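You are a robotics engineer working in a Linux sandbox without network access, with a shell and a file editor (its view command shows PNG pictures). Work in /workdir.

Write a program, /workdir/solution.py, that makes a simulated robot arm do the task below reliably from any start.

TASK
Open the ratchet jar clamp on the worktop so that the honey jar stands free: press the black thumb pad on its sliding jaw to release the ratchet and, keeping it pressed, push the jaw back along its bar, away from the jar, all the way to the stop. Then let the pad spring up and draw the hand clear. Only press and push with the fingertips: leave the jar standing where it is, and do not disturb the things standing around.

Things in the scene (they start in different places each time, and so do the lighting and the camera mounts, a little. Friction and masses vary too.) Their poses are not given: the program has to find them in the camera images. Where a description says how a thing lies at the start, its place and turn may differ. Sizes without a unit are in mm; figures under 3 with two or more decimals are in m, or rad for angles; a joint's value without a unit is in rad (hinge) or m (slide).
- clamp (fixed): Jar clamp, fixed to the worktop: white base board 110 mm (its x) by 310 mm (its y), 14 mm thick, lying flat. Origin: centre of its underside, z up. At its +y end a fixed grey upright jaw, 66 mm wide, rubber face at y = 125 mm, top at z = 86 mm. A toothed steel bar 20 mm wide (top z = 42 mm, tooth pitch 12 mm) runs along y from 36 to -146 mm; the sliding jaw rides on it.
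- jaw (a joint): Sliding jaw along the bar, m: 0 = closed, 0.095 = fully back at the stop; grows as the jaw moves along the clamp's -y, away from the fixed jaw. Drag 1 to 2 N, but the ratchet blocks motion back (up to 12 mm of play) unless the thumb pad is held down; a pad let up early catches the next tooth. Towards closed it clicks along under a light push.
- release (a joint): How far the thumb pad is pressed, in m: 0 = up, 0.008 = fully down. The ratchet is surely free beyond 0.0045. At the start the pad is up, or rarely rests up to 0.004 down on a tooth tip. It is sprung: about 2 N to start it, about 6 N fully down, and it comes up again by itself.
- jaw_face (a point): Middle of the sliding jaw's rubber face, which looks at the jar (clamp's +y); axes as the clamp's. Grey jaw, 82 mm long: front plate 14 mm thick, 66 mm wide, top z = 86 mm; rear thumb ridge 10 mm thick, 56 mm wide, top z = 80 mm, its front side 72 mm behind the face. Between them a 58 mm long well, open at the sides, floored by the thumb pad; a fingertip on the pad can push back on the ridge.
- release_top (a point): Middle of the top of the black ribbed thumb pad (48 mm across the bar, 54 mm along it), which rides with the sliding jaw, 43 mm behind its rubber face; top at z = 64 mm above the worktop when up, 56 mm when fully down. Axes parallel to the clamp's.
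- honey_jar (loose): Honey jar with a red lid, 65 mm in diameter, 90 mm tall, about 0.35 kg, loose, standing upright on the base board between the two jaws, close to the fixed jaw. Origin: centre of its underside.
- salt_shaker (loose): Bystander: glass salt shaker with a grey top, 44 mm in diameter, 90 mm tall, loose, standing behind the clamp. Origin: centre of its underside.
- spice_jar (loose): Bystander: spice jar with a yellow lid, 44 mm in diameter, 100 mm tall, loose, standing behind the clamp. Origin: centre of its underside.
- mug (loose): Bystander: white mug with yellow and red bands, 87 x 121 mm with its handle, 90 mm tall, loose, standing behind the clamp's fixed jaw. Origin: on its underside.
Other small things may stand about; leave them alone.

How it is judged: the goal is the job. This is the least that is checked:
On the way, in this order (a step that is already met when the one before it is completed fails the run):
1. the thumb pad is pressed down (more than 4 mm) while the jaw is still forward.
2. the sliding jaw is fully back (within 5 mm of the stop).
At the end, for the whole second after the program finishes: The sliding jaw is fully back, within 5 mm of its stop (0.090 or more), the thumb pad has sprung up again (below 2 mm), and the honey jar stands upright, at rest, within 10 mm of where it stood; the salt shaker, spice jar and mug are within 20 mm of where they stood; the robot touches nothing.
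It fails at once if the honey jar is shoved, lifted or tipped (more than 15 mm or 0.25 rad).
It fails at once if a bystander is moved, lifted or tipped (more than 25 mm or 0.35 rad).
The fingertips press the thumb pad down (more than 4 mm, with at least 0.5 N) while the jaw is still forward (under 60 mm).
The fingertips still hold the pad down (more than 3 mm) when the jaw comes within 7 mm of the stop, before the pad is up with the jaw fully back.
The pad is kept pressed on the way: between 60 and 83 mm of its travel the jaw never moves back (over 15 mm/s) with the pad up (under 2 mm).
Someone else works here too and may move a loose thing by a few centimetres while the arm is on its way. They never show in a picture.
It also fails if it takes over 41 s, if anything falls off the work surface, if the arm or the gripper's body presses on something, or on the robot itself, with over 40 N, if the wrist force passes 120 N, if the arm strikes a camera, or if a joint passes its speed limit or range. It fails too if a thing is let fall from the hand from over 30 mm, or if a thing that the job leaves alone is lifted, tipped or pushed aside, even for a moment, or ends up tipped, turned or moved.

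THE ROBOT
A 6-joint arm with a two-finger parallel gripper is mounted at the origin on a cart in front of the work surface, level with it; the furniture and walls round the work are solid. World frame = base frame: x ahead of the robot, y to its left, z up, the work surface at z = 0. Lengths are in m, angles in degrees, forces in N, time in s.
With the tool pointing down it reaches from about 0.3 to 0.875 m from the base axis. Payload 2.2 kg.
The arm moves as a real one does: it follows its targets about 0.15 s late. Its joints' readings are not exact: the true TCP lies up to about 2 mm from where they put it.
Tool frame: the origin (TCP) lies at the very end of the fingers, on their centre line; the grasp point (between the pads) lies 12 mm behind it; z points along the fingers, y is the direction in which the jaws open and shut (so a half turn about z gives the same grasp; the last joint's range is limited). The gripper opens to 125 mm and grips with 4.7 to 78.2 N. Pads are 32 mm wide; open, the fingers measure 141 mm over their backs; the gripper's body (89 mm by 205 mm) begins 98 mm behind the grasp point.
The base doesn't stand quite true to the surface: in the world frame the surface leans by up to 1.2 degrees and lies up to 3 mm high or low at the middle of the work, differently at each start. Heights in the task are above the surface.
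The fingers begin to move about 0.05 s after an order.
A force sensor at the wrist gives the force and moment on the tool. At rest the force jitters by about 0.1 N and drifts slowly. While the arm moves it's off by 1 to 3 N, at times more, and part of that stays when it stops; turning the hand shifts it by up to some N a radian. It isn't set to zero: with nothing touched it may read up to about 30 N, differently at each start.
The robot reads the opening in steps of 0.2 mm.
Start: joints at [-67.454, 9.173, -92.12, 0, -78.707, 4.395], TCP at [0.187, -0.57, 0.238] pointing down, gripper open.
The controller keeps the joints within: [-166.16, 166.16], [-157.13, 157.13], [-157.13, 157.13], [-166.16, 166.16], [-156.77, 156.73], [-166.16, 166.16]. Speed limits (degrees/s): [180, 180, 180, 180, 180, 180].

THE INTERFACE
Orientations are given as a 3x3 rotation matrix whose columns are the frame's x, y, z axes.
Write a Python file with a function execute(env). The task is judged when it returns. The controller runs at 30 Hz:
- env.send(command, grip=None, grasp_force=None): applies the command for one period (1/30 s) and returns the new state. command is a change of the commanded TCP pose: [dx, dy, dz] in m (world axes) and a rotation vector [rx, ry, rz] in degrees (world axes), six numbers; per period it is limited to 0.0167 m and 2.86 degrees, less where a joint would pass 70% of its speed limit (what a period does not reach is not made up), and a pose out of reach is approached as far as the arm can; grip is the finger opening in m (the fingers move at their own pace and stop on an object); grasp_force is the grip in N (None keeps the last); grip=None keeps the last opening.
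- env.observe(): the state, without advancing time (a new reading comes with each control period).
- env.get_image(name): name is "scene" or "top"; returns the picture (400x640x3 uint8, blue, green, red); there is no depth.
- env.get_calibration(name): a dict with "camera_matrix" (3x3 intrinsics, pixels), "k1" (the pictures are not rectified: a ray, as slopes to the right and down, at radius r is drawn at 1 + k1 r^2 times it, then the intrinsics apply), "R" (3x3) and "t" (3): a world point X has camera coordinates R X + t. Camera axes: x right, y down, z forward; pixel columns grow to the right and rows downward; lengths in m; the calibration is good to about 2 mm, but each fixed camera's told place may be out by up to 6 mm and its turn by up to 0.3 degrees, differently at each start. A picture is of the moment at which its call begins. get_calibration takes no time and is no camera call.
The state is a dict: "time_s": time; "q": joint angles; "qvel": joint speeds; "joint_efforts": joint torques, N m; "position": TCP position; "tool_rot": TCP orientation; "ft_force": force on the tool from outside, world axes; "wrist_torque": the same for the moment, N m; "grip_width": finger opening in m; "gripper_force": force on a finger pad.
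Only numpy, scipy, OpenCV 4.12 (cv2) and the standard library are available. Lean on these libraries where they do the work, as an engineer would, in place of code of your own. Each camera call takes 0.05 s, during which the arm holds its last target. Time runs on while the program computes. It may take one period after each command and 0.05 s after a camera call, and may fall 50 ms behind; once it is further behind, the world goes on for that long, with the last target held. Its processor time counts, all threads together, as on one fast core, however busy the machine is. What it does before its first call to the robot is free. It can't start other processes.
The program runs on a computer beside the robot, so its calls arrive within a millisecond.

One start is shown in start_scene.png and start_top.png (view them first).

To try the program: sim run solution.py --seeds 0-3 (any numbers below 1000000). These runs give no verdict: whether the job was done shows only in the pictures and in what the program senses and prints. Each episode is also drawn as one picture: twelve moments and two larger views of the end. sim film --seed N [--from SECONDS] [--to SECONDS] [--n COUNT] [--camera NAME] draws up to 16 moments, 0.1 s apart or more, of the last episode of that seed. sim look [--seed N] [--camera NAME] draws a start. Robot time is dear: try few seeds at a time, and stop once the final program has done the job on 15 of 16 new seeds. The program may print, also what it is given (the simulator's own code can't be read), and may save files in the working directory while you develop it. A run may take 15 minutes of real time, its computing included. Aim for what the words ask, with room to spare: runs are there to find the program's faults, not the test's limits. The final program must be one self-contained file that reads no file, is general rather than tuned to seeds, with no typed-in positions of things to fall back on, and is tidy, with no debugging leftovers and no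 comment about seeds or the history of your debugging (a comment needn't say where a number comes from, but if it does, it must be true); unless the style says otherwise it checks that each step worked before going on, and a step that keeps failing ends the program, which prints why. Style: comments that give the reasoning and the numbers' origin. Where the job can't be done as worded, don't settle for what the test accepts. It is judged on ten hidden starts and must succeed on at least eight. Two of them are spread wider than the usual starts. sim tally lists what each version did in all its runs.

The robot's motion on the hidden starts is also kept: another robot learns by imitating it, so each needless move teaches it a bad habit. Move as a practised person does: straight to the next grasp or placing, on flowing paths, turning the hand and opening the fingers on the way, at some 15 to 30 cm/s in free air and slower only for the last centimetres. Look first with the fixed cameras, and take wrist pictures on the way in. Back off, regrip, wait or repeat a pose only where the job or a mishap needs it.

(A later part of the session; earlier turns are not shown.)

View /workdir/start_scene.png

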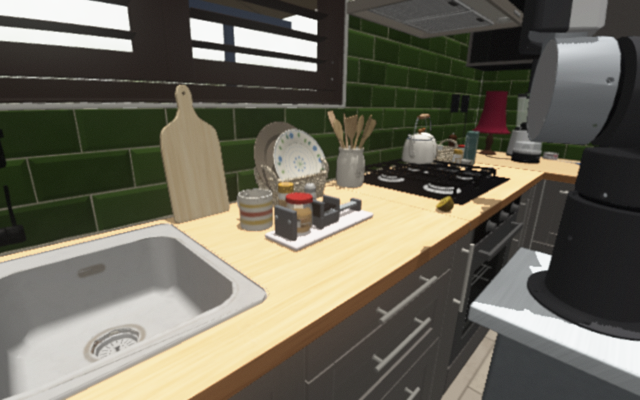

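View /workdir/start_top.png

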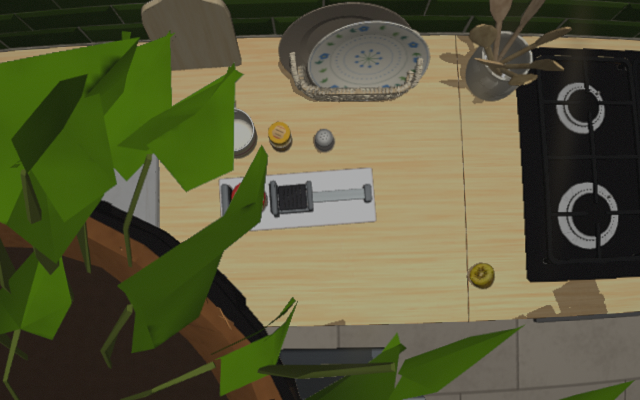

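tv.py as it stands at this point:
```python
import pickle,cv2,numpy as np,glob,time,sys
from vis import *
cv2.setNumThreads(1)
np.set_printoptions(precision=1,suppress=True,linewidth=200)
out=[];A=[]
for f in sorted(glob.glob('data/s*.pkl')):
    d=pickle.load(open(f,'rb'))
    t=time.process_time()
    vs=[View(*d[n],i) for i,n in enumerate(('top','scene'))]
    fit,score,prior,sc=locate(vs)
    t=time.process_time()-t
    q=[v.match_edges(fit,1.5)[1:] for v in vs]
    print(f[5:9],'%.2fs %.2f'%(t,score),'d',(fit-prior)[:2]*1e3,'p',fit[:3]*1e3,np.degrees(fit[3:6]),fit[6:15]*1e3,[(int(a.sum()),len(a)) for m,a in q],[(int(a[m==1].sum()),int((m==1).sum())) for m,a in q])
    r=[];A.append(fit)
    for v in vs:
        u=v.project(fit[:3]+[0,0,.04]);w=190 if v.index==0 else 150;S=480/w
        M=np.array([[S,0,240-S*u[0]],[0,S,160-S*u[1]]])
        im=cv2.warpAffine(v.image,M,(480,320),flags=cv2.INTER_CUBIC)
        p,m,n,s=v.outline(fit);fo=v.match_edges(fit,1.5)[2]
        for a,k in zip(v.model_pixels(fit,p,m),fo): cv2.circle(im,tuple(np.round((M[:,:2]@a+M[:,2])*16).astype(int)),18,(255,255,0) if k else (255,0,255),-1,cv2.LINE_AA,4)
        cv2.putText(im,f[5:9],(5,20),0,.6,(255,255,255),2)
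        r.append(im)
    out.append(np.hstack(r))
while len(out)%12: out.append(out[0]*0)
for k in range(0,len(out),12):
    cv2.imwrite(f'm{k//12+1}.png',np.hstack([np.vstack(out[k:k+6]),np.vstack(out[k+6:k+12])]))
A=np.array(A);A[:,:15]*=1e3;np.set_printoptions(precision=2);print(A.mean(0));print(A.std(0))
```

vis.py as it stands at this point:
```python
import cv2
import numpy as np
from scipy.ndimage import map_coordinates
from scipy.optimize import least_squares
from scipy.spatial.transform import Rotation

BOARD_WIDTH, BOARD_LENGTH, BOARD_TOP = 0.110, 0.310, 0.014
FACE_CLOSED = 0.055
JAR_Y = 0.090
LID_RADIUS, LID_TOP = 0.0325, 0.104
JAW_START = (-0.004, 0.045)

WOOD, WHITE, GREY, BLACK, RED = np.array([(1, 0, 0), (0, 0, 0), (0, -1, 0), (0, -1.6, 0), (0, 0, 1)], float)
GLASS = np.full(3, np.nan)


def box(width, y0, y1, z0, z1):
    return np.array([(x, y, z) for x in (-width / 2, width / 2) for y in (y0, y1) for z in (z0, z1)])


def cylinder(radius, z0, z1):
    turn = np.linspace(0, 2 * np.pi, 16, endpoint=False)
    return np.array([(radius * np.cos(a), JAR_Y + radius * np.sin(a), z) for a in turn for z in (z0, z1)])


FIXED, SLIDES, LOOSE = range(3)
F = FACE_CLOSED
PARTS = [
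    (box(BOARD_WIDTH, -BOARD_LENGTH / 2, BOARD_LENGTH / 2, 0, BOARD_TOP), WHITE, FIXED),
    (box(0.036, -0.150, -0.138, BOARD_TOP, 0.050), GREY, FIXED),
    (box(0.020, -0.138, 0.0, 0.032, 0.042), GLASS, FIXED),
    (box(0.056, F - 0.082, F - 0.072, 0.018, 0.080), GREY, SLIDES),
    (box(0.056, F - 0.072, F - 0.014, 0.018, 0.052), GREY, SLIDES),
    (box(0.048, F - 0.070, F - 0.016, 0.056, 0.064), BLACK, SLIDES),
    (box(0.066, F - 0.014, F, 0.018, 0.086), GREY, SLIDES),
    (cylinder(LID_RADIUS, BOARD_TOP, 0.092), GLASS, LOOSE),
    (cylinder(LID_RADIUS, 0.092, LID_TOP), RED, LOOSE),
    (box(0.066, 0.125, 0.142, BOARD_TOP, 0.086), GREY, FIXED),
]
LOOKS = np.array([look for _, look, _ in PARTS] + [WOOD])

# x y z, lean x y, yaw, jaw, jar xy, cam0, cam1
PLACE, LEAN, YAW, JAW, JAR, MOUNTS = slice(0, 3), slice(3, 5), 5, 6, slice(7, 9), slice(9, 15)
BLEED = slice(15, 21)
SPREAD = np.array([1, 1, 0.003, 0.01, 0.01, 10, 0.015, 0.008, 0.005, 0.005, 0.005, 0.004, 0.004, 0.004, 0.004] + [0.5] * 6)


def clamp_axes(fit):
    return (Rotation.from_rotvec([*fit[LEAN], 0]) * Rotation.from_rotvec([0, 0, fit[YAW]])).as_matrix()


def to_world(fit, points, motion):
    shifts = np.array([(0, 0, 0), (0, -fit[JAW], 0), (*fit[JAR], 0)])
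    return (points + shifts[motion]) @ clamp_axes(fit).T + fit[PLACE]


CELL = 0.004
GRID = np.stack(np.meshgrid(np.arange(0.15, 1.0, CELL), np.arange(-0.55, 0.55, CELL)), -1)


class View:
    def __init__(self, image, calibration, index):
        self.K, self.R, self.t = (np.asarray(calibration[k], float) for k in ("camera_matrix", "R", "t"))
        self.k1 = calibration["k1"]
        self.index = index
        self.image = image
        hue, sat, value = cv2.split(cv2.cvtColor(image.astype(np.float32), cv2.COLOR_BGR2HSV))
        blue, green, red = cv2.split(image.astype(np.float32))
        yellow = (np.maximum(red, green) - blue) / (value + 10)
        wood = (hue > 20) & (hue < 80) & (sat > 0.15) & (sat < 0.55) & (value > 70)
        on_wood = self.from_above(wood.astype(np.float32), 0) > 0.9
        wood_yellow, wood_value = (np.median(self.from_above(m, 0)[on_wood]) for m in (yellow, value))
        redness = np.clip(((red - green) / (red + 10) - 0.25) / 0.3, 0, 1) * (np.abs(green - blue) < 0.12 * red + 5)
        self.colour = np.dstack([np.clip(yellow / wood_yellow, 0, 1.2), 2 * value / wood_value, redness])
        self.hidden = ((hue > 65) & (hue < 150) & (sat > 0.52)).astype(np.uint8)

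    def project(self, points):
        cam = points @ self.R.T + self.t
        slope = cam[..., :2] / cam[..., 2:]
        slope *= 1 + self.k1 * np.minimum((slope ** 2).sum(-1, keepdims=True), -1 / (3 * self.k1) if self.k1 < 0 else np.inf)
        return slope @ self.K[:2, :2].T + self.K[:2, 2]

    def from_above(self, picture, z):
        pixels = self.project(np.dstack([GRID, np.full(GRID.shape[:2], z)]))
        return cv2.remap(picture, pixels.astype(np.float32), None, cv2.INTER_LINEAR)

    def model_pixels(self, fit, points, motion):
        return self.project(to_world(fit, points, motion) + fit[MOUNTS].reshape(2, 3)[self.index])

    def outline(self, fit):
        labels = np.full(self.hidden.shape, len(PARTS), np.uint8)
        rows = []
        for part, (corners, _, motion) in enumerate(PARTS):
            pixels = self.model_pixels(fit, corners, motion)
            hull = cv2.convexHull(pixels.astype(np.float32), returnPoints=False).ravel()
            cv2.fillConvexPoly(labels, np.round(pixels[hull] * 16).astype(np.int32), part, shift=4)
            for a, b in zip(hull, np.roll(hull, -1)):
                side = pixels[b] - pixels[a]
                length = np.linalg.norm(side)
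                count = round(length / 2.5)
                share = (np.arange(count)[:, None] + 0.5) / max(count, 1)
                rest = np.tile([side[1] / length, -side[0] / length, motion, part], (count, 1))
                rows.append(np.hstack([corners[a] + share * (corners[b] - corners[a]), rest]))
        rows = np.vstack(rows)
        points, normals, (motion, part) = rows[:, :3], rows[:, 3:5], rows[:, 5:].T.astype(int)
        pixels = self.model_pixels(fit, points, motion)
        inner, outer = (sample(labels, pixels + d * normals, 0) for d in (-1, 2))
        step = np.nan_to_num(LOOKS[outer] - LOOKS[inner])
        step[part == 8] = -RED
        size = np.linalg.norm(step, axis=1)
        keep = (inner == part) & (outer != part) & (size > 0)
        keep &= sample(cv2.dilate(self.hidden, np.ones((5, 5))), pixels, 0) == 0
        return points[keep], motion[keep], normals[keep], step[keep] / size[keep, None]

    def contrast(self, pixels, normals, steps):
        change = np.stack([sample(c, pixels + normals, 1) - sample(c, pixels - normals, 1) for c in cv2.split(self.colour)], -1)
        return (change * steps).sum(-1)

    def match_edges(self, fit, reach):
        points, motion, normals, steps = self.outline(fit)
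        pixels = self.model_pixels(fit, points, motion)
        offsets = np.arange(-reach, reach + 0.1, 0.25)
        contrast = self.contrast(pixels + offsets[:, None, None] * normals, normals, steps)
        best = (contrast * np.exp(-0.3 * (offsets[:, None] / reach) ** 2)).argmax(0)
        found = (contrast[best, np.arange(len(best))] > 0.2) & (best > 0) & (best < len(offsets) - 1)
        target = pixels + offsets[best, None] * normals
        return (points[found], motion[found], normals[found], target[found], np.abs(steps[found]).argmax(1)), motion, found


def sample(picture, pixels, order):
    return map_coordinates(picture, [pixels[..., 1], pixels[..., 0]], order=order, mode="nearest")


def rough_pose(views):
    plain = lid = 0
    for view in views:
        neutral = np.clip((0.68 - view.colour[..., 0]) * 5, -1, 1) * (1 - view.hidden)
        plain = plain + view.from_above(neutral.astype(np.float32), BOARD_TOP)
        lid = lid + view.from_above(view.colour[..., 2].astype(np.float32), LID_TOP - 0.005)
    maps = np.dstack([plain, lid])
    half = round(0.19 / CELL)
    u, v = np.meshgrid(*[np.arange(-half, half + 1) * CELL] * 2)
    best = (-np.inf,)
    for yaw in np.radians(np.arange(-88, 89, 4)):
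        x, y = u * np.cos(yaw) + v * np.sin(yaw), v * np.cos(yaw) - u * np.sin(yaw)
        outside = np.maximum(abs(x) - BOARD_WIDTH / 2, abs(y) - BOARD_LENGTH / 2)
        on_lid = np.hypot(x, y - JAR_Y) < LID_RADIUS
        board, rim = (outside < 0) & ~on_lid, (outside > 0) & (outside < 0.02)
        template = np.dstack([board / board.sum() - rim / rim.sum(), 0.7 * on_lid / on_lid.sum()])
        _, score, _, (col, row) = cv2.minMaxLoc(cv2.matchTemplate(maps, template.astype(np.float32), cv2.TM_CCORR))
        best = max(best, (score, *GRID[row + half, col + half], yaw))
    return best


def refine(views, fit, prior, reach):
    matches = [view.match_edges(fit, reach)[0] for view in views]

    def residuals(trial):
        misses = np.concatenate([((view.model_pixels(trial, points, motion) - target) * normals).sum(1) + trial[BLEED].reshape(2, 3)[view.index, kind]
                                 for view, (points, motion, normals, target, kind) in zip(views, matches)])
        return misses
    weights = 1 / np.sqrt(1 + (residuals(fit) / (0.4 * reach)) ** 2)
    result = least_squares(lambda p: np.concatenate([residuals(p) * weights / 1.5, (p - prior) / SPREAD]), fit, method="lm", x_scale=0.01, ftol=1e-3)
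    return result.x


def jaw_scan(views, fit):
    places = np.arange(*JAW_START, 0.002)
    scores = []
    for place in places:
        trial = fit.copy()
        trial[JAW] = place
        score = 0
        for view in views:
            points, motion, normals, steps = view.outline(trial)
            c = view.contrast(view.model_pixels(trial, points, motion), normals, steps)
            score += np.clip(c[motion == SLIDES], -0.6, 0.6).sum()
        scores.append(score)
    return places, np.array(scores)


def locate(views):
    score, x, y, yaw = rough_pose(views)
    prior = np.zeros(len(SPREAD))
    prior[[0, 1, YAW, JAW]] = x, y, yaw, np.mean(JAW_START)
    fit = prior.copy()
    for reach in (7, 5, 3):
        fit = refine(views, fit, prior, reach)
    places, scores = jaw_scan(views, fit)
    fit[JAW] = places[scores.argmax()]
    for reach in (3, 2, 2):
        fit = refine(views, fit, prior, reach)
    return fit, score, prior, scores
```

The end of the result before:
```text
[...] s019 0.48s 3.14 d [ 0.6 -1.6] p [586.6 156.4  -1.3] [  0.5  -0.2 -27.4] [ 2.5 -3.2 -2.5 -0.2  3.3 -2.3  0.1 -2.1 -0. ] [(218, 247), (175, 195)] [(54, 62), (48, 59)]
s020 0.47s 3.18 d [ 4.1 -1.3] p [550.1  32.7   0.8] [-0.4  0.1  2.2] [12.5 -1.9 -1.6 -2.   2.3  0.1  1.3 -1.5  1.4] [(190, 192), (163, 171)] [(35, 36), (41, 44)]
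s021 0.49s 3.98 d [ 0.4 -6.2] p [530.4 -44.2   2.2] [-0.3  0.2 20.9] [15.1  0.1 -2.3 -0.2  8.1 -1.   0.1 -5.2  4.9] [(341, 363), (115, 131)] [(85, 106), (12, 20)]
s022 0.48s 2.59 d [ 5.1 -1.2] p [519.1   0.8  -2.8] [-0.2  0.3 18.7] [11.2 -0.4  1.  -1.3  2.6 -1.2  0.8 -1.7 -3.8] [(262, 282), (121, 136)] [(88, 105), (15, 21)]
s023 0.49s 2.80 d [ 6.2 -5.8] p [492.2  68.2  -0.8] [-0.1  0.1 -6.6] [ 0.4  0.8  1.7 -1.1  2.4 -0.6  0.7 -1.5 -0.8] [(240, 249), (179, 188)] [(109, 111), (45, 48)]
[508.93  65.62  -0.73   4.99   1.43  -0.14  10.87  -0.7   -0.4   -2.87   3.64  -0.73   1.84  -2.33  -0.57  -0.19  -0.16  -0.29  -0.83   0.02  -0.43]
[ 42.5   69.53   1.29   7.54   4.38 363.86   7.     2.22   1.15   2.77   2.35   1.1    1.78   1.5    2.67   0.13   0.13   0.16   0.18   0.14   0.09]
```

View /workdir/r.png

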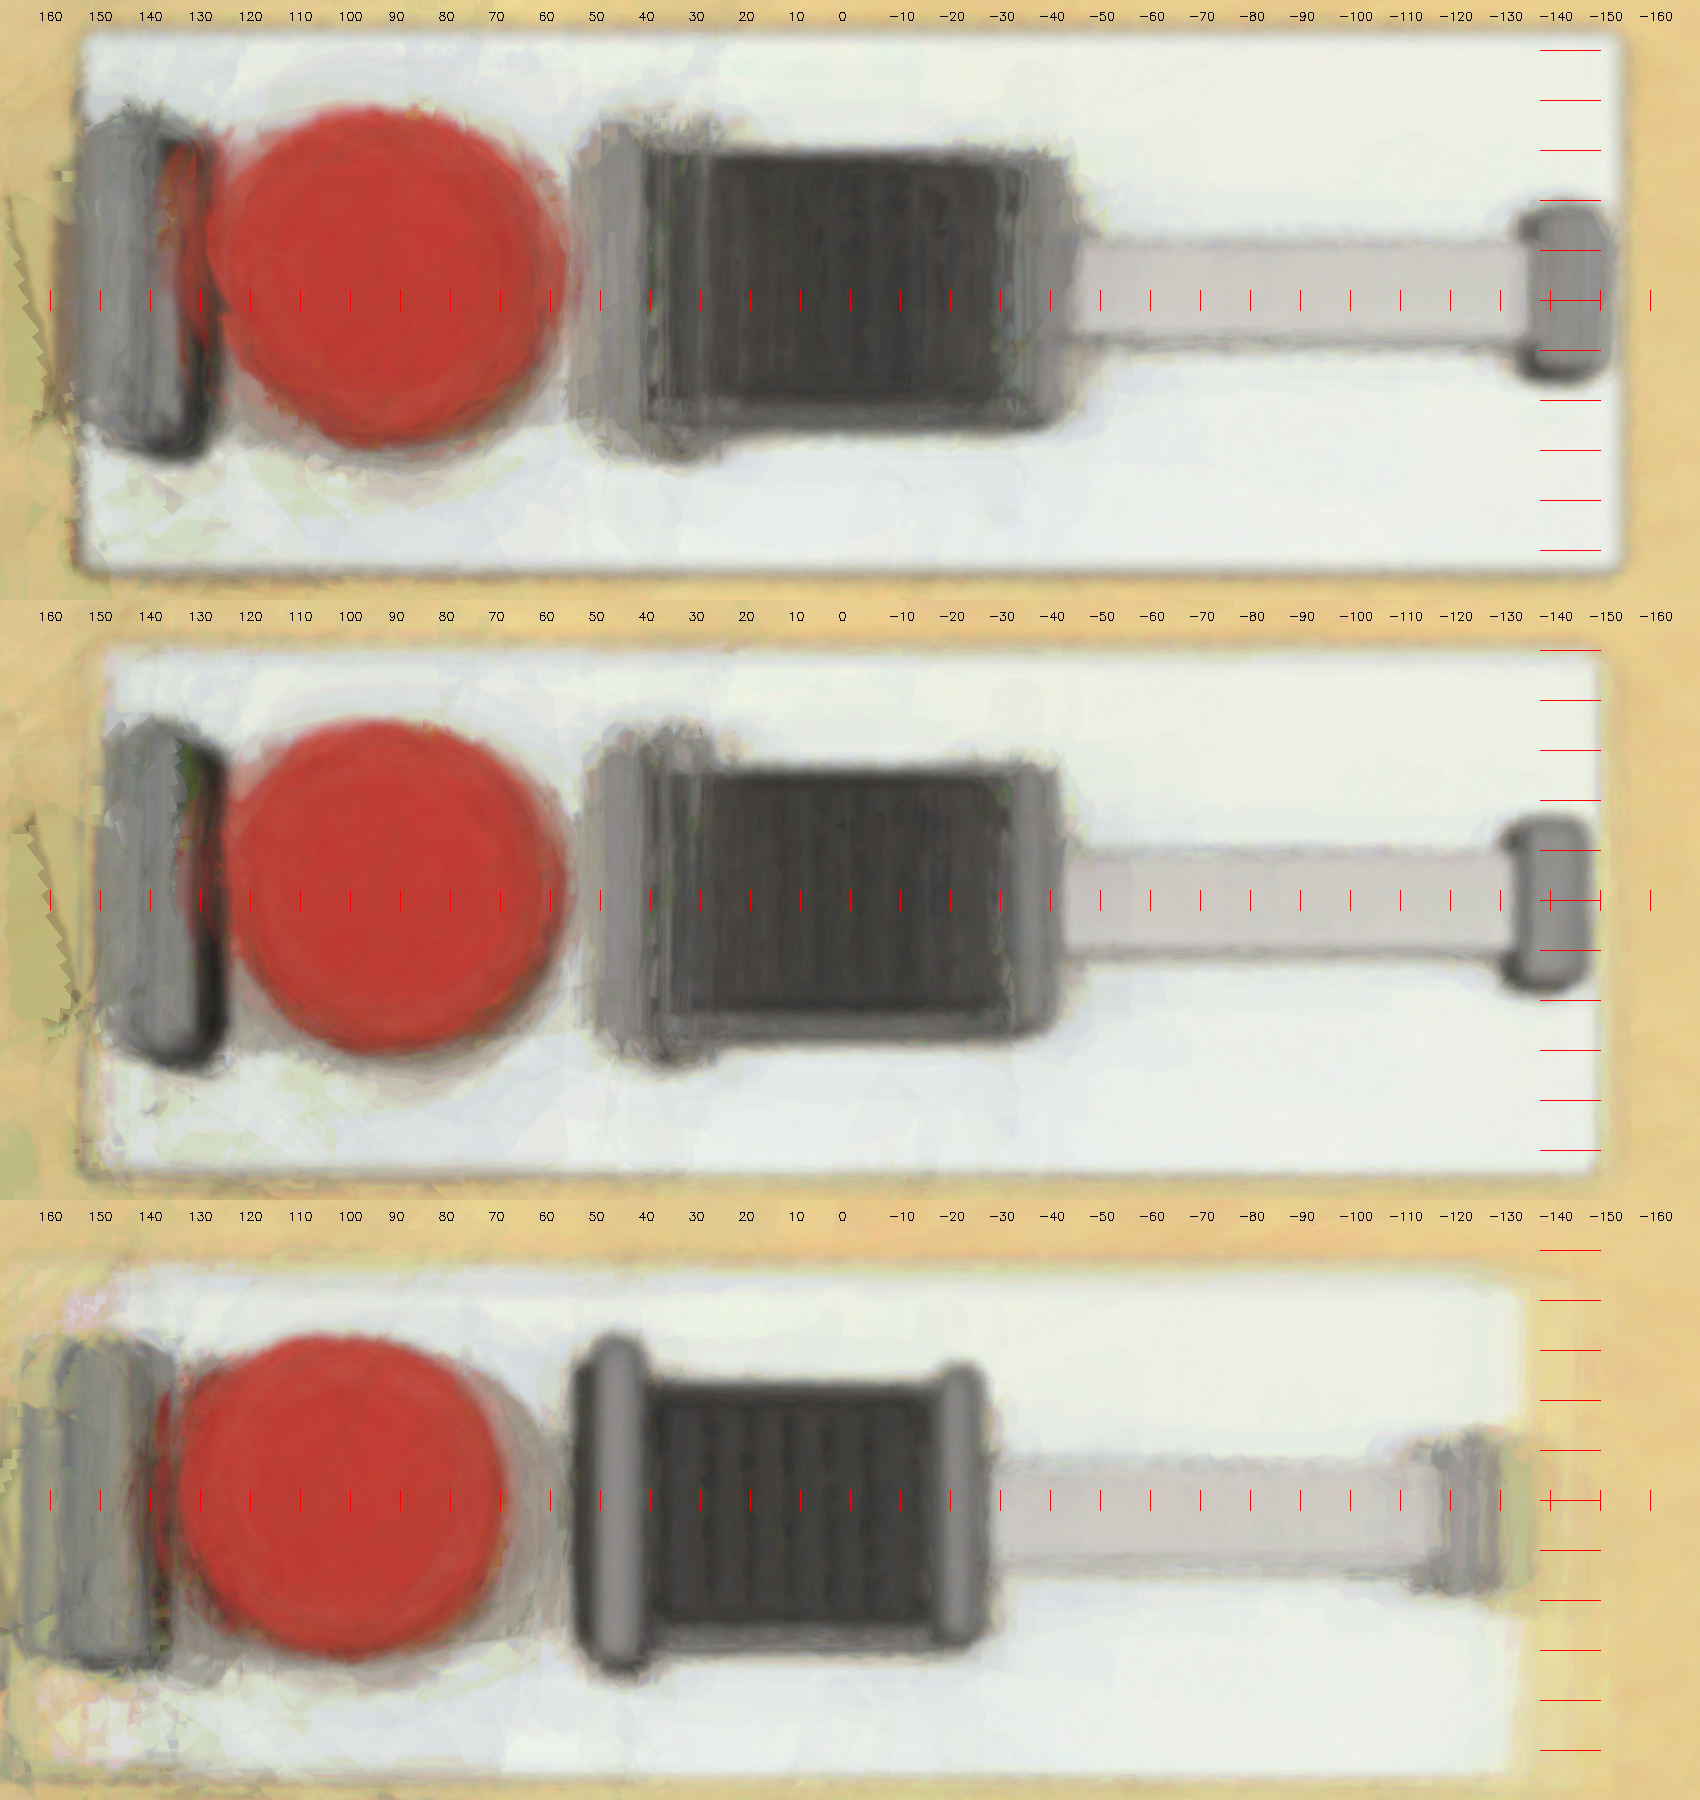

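```bash
cd /workdir; sed -i 's/box(0.036, -0.150, -0.138, BOARD_TOP, 0.050)/box(0.034, -0.146, -0.134, BOARD_TOP, 0.048)/; s/box(0.020, -0.138/box(0.020, -0.134/; s/0.125, 0.142/0.125, 0.143/' vis.py; OMP_NUM_THREADS=1 OPENBLAS_NUM_THREADS=1 python3 tv.py | tail -2
cp vis.py exp.py; cat >> exp.py <<'E'

import pickle,time
DT=1/30
def execute(env):
    views=[View(env.get_image(n),env.get_calibration(n),i) for i,n in enumerate(("top","scene"))]
    fit=locate(views)[0]
    print(np.round(fit,4))
    A=clamp_axes(fit); O=fit[PLACE]
    s=env.observe(); cmd=s['position'].copy(); rot=Rotation.from_matrix(s['tool_rot'])
    log=[]
    def step(p,ph,r=None):
        nonlocal s,cmd,rot
        r=rot if r is None else r
        s=env.send(np.r_[p-cmd,(r*rot.inv()).as_rotvec(degrees=True)],grip=0.0,grasp_force=40)
        cmd=p.copy();rot=r
        log.append([s['time_s'],ph,*(A.T@(cmd-O)),*(A.T@(s['position']-O)),*(A.T@s['ft_force']),s['grip_width'],*s['q']])
    goal=Rotation.from_matrix(A@np.diag([1,-1,-1]))
    end=to_world(fit,np.array([0,F-.043,.1]),SLIDES)
    P=[cmd,cmd+.4*(end+[0,0,.14]-cmd),end+.14*A[:,2],end]
    r0=rot;rv=(goal*r0.inv()).as_rotvec()
    for t in np.linspace(0,1,110):
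        u=t*t*(3-2*t);w=min(1,t/.85);w=w*w*(3-2*w)
        step((1-u)**3*P[0]+3*u*(1-u)**2*P[1]+3*u*u*(1-u)*P[2]+u**3*P[3],0,Rotation.from_rotvec(rv*w)*r0)
    for i in range(10): step(cmd-A[:,2]*.025*DT,1)
    f0=np.mean([l[8:11] for l in log[-4:]],0)
    f=lambda:np.array(log[-1][8:11])-f0
    for i in range(150):
        step(cmd-A[:,2]*min(.025,.002*(11-f()[2]))*DT,2)
        if f()[2]>9:break
    ims=[env.get_image(n) for n in("top","scene")]
    for i in range(200):
        y=log[-1][3]
        v=min(.06 if y>-.065 else .02,.01*(i+1))
        step(cmd-A[:,1]*v*DT-A[:,2]*np.clip(.001*(10-f()[2]),-.01,.01)*DT,3)
        if f()[1]>20 or y<-.13:break
    for i in range(8): step(cmd,4)
    for i in range(40): step(cmd+A[:,2]*min(.15,.005*(i+1))*DT,5)
    for i in range(10): step(cmd,6)
    ims+=[env.get_image(n) for n in("top","scene")]
    pickle.dump((np.array(log),f0,fit,ims,[env.get_calibration(n) for n in("top","scene")]),open(f"/workdir/log{time.time_ns()}.pkl","wb"))
E
sim run exp.py --seeds 4
cat > pl.py <<'E'
import pickle,sys,numpy as np
np.set_printoptions(precision=1,suppress=True,linewidth=200)
L,f0,*_=pickle.load(open(sys.argv[1],'rb'))
for i,l in enumerate(L):
    if i%(10 if l[1]==0 and i<95 else 2)==0: print('%.2f %d'%(l[0],l[1]),l[2:5]*1e3,l[5:8]*1e3,l[8:11]-f0,'%.1f'%(l[11]*1e3))
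print(L[-1,12:])
E
python3 pl.py log*.pkl
```

```text
[508.31  65.39  -0.46   4.52   1.97  -0.71  10.1   -0.81   0.23  -2.28   3.37  -0.48   1.46  -2.16  -0.33  -0.22  -0.08  -0.28  -0.8   -0.02  -0.43]
[ 42.42  69.58   1.4    7.62   4.29 364.05   7.04   2.23   1.1    2.88   2.27   1.12   1.84   1.45   2.49   0.14   0.11   0.16   0.17   0.13   0.09]
seed 4: ran (13.6 s, 0.57 s of it while the program computed)
  peaks (forces smoothed over 0.04 s; joint_speed as a share of its limit): {'wrist_N': 29.4, 'joint_speed': 0.23}
  printed:
    [ 5.050e-01 -2.940e-02  1.400e-03  2.200e-03  7.300e-03  6.172e-01
      1.020e-02 -5.000e-04 -7.000e-04 -5.700e-03  4.100e-03 -1.800e-03
      3.700e-03 -2.600e-03  4.200e-03 -2.432e-01 -1.968e-01 -3.716e-01
     -3.676e-01 -1.511e-01 -6.052e-01]
seed 4 drawn, picture: /workdir/pics/film_26_4.png
1 run
0.70 0 [-571.5 -250.5  230.3] [-571.5 -250.6  230.3] [-4.7  3.3  0. ] 125.1
1.03 0 [-555.1 -243.3  230.6] [-566.9 -250.7  234.7] [-4.8  3.1  0.5] 49.6
1.37 0 [-508.4 -222.6  231.3] [-531.9 -236.9  236.7] [-3.8  1.9 -1.2] 0.4
1.70 0 [-435.4 -190.3  231.7] [-469.4 -209.6  238.1] [-5.4  1.7 -0.2] 0.4
2.03 0 [-343.4 -149.6  230.2] [-384.6 -173.4  238.2] [-4.9  0.7  1.1] 0.4
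2.37 0 [-243.7 -105.6  224.1] [-286.6 -130.   234.6] [-3.2 -0.9 -0.6] 0.4
2.70 0 [-150.5  -64.5  210.8] [-189.5  -86.5  225.1] [-2.5 -1.  -0.3] 0.4
3.03 0 [-76.6 -31.9 189.1] [-107.7  -48.5  205.3] [-1.5  0.4 -1. ] 0.4
3.37 0 [-29.  -11.  160.8] [-48.9 -22.4 179.3] [0.8 0.1 1.2] 0.4
3.70 0 [ -6.4  -1.  131.1] [-15.8  -9.3 148.9] [-0.2  0.3  0.1] 0.4
3.90 0 [ -1.6   1.1 115.8] [ -6.1  -6.2 132.7] [-0.9  0.2 -0.9] 0.4
3.97 0 [ -0.8   1.4 111.6] [ -4.9  -5.  127.2] [-0.8 -0.6 -0.7] 0.4
4.03 0 [ -0.4   1.6 108. ] [ -3.9  -4.4 122.3] [-0.4 -0.4 -1.1] 0.4
4.10 0 [ -0.1   1.7 104.9] [ -3.1  -4.  118. ] [-0.2 -0.3 -0.8] 0.4
4.17 0 [ -0.    1.8 102.6] [ -2.7  -3.7 114.3] [-1.3 -1.   0.2] 0.4
4.23 0 [ -0.    1.8 100.9] [ -2.4  -3.5 111.3] [ 0.  -0.7 -0.4] 0.4
4.30 0 [ -0.    1.8 100.1] [ -2.3  -3.4 108.9] [-0.2 -0.4 -1.1] 0.4
4.37 1 [-0.   1.8 99.2] [ -2.2  -3.3 107.3] [-0.3 -0.1 -0.4] 0.4
4.43 1 [-0.   1.8 97.5] [ -2.   -3.4 106.3] [-0.4 -0.5  0.3] 0.4
4.50 1 [-0.   1.8 95.8] [ -1.7  -3.5 105.2] [-0.1 -0.2  0.2] 0.4
4.57 1 [-0.   1.8 94.2] [ -1.7  -3.5 103.6] [ 0.1  0.4 -0.1] 0.4
4.63 1 [-0.   1.8 92.5] [ -1.9  -3.3 101.8] [ 0.2 -0.3  0.4] 0.4
4.70 2 [-0.   1.8 90.9] [ -1.9  -3.3 100. ] [-0.1 -0.5  0.2] 0.4
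4.77 2 [-0.   1.8 89.5] [-2.  -3.3 98.3] [-0.4 -0.8  0.6] 0.4
4.83 2 [-0.   1.8 88.1] [-2.  -3.1 96.7] [ 0.2 -0.3  0.7] 0.4
4.90 2 [-0.   1.8 86.7] [-2.  -3.1 95.3] [ 0.  -0.3  0.1] 0.4
4.97 2 [-0.   1.8 85.3] [-1.9 -3.2 93.9] [-0.5  0.3  0.1] 0.4
5.03 2 [-0.   1.8 83.9] [-1.9 -3.2 92.5] [-0.3  0.1 -0. ] 0.4
5.10 2 [-0.   1.8 82.4] [-1.9 -3.2 91.1] [ 0.1  0.2 -0.1] 0.4
5.17 2 [-0.   1.8 80.9] [-1.9 -3.2 89.6] [ 0.  -0.1 -0.1] 0.4
5.23 2 [-0.   1.8 79.4] [-1.9 -3.2 88.2] [-0.1 -0.5 -0.3] 0.4
5.30 2 [-0.   1.8 78. ] [-2.  -3.2 86.7] [-0.2  0.   0.3] 0.4
5.37 2 [-0.   1.8 76.5] [-2.  -3.2 85.2] [-0.5  0.4  0.1] 0.4
5.43 2 [-0.   1.8 75.1] [-2.  -3.2 83.7] [-0.4  0.3 -0.1] 0.4
5.50 2 [-0.   1.8 73.6] [-2.  -3.2 82.3] [-0.2 -0.2  0.1] 0.4
5.57 2 [-0.   1.8 72.1] [-1.9 -3.2 80.8] [ 0.1 -0.   0.5] 0.4
5.63 2 [-0.   1.8 70.7] [-1.9 -3.2 79.4] [ 0.1 -0.1  0.3] 0.4
5.70 2 [-0.   1.8 69.3] [-2.  -3.2 77.9] [-0.2 -0.5  0.7] 0.4
5.77 2 [-0.   1.8 67.9] [-2.  -3.2 76.5] [-0.4 -0.4  0.5] 0.4
5.83 2 [-0.   1.8 66.5] [-1.9 -3.1 75.1] [-0.5 -0.4  0.3] 0.4
5.90 2 [-0.   1.8 65.1] [-2.  -3.1 73.7] [-0.7 -0.3  0.4] 0.4
5.97 2 [-0.   1.8 63.6] [-1.9 -3.2 72.2] [-0.4 -0.5 -0.2] 0.4
6.03 2 [-0.   1.8 62.2] [-1.9 -3.2 70.8] [-0.3 -0.6  0. ] 0.4
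6.10 2 [-0.   1.8 60.7] [-1.9 -3.2 69.4] [-0.1  0.2  0.2] 0.4
6.17 2 [-0.   1.8 59.2] [-1.9 -3.2 67.9] [-0.2 -0.  -0.2] 0.4
6.23 2 [-0.   1.8 57.8] [-2.  -3.2 66.4] [-0.3 -0.2  0.1] 0.4
6.30 2 [-0.   1.8 56.5] [-1.9 -3.2 65.3] [-1.   0.4  3.7] 0.4
6.37 2 [-0.   1.8 55.5] [-2.  -3.2 64.1] [-1.4  0.7  4. ] 0.4
6.43 2 [-0.   1.8 54.6] [-1.9 -3.3 62.9] [-1.5  0.6  4. ] 0.4
6.50 2 [-0.   1.8 53.7] [-2.  -3.2 61.8] [-1.1  1.1  4.7] 0.4
6.57 2 [-0.   1.8 52.9] [-2.  -3.3 60.8] [-1.1  1.   5.5] 0.4
6.63 2 [-0.   1.8 52.2] [-2.  -3.3 59.9] [-1.5  0.8  5.8] 0.4
6.80 3 [-0.   1.5 51.8] [-1.9 -3.9 59.7] [-3.5  1.  15.4] 0.4
6.87 3 [-0.  -0.2 52.2] [-1.9 -3.9 59.7] [-3.9  0.8 16.4] 0.4
6.93 3 [-0.  -3.2 52.6] [-1.9 -4.  59.6] [-3.6  1.4 19.2] 0.4
7.00 3 [-0.  -7.2 53.2] [-1.9 -5.1 59.6] [-4.3  1.7 18.9] 0.4
7.07 3 [ -0.  -11.2  53.8] [-1.8 -7.8 59.7] [-5.3  1.5 17. ] 0.4
7.13 3 [ -0.  -15.2  54.2] [ -1.9 -11.   59.7] [-3.8  1.4 14.2] 0.4
7.20 3 [ -0.  -19.2  54.5] [ -1.9 -14.7  59.8] [-3.7  1.8 12.5] 0.4
7.27 3 [ -0.  -23.2  54.6] [ -1.9 -18.5  59.8] [-2.7  2.1 11.6] 0.4
7.33 3 [ -0.  -27.2  54.7] [ -1.9 -22.4  59.8] [-1.8  1.6 10.8] 0.4
7.40 3 [ -0.  -31.2  54.7] [ -1.9 -26.4  59.9] [-2.4  1.7 10.1] 0.4
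7.47 3 [ -0.  -35.2  54.7] [ -1.9 -30.3  59.9] [-1.9  2.   9.8] 0.4
7.53 3 [ -0.  -39.2  54.7] [ -1.8 -34.3  59.9] [-2.   1.9  9.9] 0.4
7.60 3 [  0.  -43.2  54.7] [ -1.8 -38.3  59.9] [-1.9  2.  10.7] 0.4
7.67 3 [  0.  -47.2  54.7] [ -1.8 -42.4  59.9] [-1.5  2.1 10. ] 0.4
7.73 3 [  0.  -51.2  54.8] [ -1.8 -46.4  59.9] [-2.3  1.4 10.4] 0.4
7.80 3 [  0.  -55.2  54.8] [ -1.8 -50.3  59.9] [-1.7  1.2  9.8] 0.4
7.87 3 [  0.  -59.2  54.8] [ -1.8 -54.4  59.9] [-1.3  1.4 10.9] 0.4
7.93 3 [  0.  -63.2  54.8] [ -1.7 -58.4  60. ] [-1.8  2.5 10.2] 0.4
8.00 3 [  0.  -65.9  54.8] [ -1.7 -62.4  60. ] [-1.9  2.7 10.4] 0.4
8.07 3 [  0.  -67.2  54.9] [ -1.7 -66.3  60. ] [-2.8  0.6 10.1] 0.4
8.13 3 [  0.  -68.5  54.9] [ -1.7 -68.9  60. ] [-2.5  0.9 10.2] 0.4
8.20 3 [  0.  -69.9  54.9] [ -1.7 -70.7  60. ] [-2.3  0.8 10.2] 0.4
8.27 3 [  0.  -71.2  54.9] [ -1.6 -72.2  60. ] [-2.   1.5 10.5] 0.4
8.33 3 [  0.  -72.5  54.9] [ -1.7 -73.5  60. ] [-1.8  1.9 10.1] 0.4
8.40 3 [  0.  -73.9  55. ] [ -1.7 -74.8  60. ] [-2.4  1.8  9.9] 0.4
8.47 3 [  0.  -75.2  55. ] [ -1.6 -76.2  60. ] [-2.3  2.  10.1] 0.4
8.53 3 [  0.  -76.5  54.9] [ -1.6 -77.5  60.1] [-2.8  1.5  9.8] 0.4
8.60 3 [  0.  -77.9  54.9] [ -1.6 -78.8  60.1] [-2.6  1.2  9.6] 0.4
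8.67 3 [  0.  -79.2  54.9] [ -1.6 -80.2  60.1] [-1.9  1.2 10.2] 0.4
8.73 3 [  0.  -80.5  54.9] [ -1.6 -81.5  60.1] [-2.1  1.3 10.2] 0.4
8.80 3 [ -0.  -81.9  54.9] [ -1.6 -82.8  60. ] [-1.8  1.2 10.4] 0.4
8.87 3 [ -0.  -83.2  55. ] [ -1.6 -84.2  60.1] [-2.3  1.3 10.4] 0.4
8.93 3 [ -0.  -84.5  55. ] [ -1.6 -85.6  60.1] [-1.8  1.4 10.5] 0.4
9.00 3 [ -0.  -85.9  55. ] [ -1.6 -86.9  60.1] [-2.   1.1 10.1] 0.4
9.07 3 [ -0.  -87.2  55. ] [ -1.6 -88.1  60.1] [-1.9  1.  10.4] 0.4
9.13 3 [ -0.  -88.5  55.1] [ -1.6 -88.3  60. ] [-1.4  4.2 12.2] 0.4
9.20 3 [ -0.  -89.9  55.3] [ -1.7 -88.4  60. ] [-1.2  7.  13.8] 0.4
9.27 3 [ -0.  -91.2  55.6] [ -1.7 -88.5  59.9] [-0.8  8.5 14.3] 0.4
9.33 3 [ -0.  -92.5  55.9] [ -1.7 -88.7  59.9] [-0.4 10.5 14.9] 0.4
9.40 3 [ -0.  -93.9  56.2] [ -1.8 -88.8  59.9] [-0.3 12.5 15. ] 0.4
9.47 3 [ -0.  -95.2  56.5] [ -1.8 -89.   59.9] [ 0.2 14.  15.1] 0.4
9.53 3 [ -0.  -96.5  56.8] [ -1.6 -91.2  60. ] [-0.3  9.2 11.8] 0.4
9.60 3 [ -0.  -97.9  56.9] [ -1.5 -93.9  60.1] [0.1 6.  7.8] 0.4
9.67 3 [ -0.  -99.2  56.7] [ -1.5 -95.6  60.1] [0.3 5.6 7.4] 0.4
9.73 3 [  -0.  -100.5   56.5] [ -1.5 -97.   60.1] [-0.2  5.9  7.6] 0.4
9.80 3 [  -0.  -101.9   56.4] [ -1.4 -98.2  60. ] [-0.3  6.9  9. ] 0.4
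9.87 3 [  -0.  -103.2   56.3] [ -1.4 -99.2  60. ] [-0.3  8.  10. ] 0.4
9.93 3 [  -0.  -104.5   56.3] [  -1.3 -100.5   60. ] [ 0.   8.1 10.3] 0.4
10.00 3 [  -0.  -105.9   56.3] [  -1.3 -101.5   59.9] [ 0.2  9.3 11. ] 0.4
10.07 3 [  -0.  -107.2   56.4] [  -1.4 -101.5   59.9] [ 0.5 12.8 12.7] 0.4
10.13 3 [  -0.  -108.5   56.7] [  -1.4 -101.5   59.9] [ 1.1 15.6 14.7] 0.4
10.20 3 [  -0.  -109.9   57. ] [  -1.4 -101.5   59.9] [ 1.5 18.2 15.8] 0.4
10.27 3 [  -0.  -111.2   57.4] [  -1.4 -101.5   59.9] [ 1.7 20.3 16.2] 0.4
10.33 4 [  -0.  -111.2   57.4] [  -1.5 -101.5   59.9] [ 1.6 22.3 16.8] 0.4
10.40 4 [  -0.  -111.2   57.4] [  -1.5 -101.5   59.9] [ 2.3 23.6 17.1] 0.4
10.47 4 [  -0.  -111.2   57.4] [  -1.5 -101.5   59.9] [ 2.  23.7 17.1] 0.4
10.53 4 [  -0.  -111.2   57.4] [  -1.5 -101.4   59.9] [ 1.9 23.8 17.2] 0.4
10.60 5 [  -0.  -111.2   57.9] [  -1.5 -101.5   59.9] [ 2.1 23.6 16.9] 0.4
10.67 5 [  -0.  -111.2   59.1] [  -1.4 -101.4   60. ] [ 2.3 23.5 16.3] 0.4
10.73 5 [  -0.  -111.2   60.9] [  -1.5 -101.4   59.9] [ 2.7 22.6 14.6] 0.4
10.80 5 [  -0.  -111.2   63.4] [  -1.5 -101.4   60. ] [ 3.7 21.2  9.1] 0.4
10.87 5 [  -0.  -111.2   66.6] [  -1.5 -101.3   60.1] [ 5.  18.8 -0.3] 0.4
10.93 5 [  -0.  -111.2   70.4] [  -1.7 -101.3   60.7] [ 6.5 16.  -6.5] 0.4
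11.00 5 [  -0.  -111.2   74.9] [  -2.2 -101.5   63.2] [ 5.9 15.1 -7.8] 0.4
11.07 5 [  -0.  -111.2   80.1] [  -2.8 -101.7   66.6] [ 4.3 14.  -8.2] 0.4
11.13 5 [  -0.  -111.2   85.9] [  -3.7 -102.    70.6] [  2.4  11.9 -10.4] 0.4
11.20 5 [  -0.  -111.2   92.4] [  -4.7 -102.4   75.4] [  0.5  10.7 -10.8] 0.4
11.27 5 [  -0.  -111.2   99.6] [  -5.1 -102.8   81.3] [ 0.  10.2 -9.4] 0.4
11.33 5 [  -0.  -111.2  107.4] [  -3.7 -108.6   89.6] [-0.7 -0.7 -3.3] 0.4
11.40 5 [  -0.  -111.2  115.9] [  -1.5 -114.4  101.2] [ 0.5 -0.6  1.2] 0.4
11.47 5 [  -0.  -111.2  125.1] [  -1.4 -114.1  110. ] [ 0.5  0.  -0.9] 0.4
11.53 5 [  -0.  -111.2  134.9] [  -2.1 -114.5  119.1] [-0.1  0.4 -1. ] 0.4
11.60 5 [  -0.  -111.2  144.9] [  -1.8 -114.9  129. ] [-0.3  0.5 -1.1] 0.4
11.67 5 [  -0.  -111.2  154.9] [  -1.7 -115.5  139.3] [ 0.8 -0.3 -0.4] 0.4
11.73 5 [  -0.  -111.2  164.9] [  -1.7 -115.9  149.7] [ 0.3  0.6 -0.3] 0.4
11.80 5 [  -0.  -111.2  174.9] [  -1.7 -116.1  159.9] [ 0.3 -0.8 -0. ] 0.4
11.87 5 [  -0.  -111.2  184.9] [  -1.8 -116.1  170. ] [-1.2 -0.3  0.8] 0.4
11.93 6 [  -0.  -111.2  184.9] [  -1.7 -116.3  179.9] [-1.3  0.1  2. ] 0.4
12.00 6 [  -0.  -111.2  184.9] [  -0.8 -117.4  187.6] [-0.1 -1.5  2.8] 0.4
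12.07 6 [  -0.  -111.2  184.9] [  -0.9 -117.3  190.2] [ 0.1 -0.2  1.2] 0.4
12.13 6 [  -0.  -111.2  184.9] [  -2.  -116.2  189.7] [-0.4 -0.  -0.1] 0.4
12.20 6 [  -0.  -111.2  184.9] [  -2.4 -115.8  189.7] [-0.3  0.1 -0.2] 0.4
[ -8.2   8.8 -97.7   0.4 -73.5 -43.7]
```

View /workdir/pics/film_26_4.png

```bash
cd /workdir; python3 - <<'E'
import pickle,glob,cv2,numpy as np
from vis import *
L,f0,fit,ims,cal=pickle.load(open(glob.glob('log*.pkl')[0],'rb'))
o=[]
for k,im in enumerate(ims):
    v=View(im,cal[k%2],k%2);u=v.project(fit[:3]+[0,0,.08])
    o.append(cv2.resize(cv2.getRectSubPix(im,(240,180),(float(u[0]),float(u[1]))),None,fx=3.5,fy=3.5,interpolation=cv2.INTER_CUBIC))
cv2.imwrite('m1.png',np.vstack([np.hstack(o[:2]),np.hstack(o[2:])]))
E
```

View /workdir/m1.png

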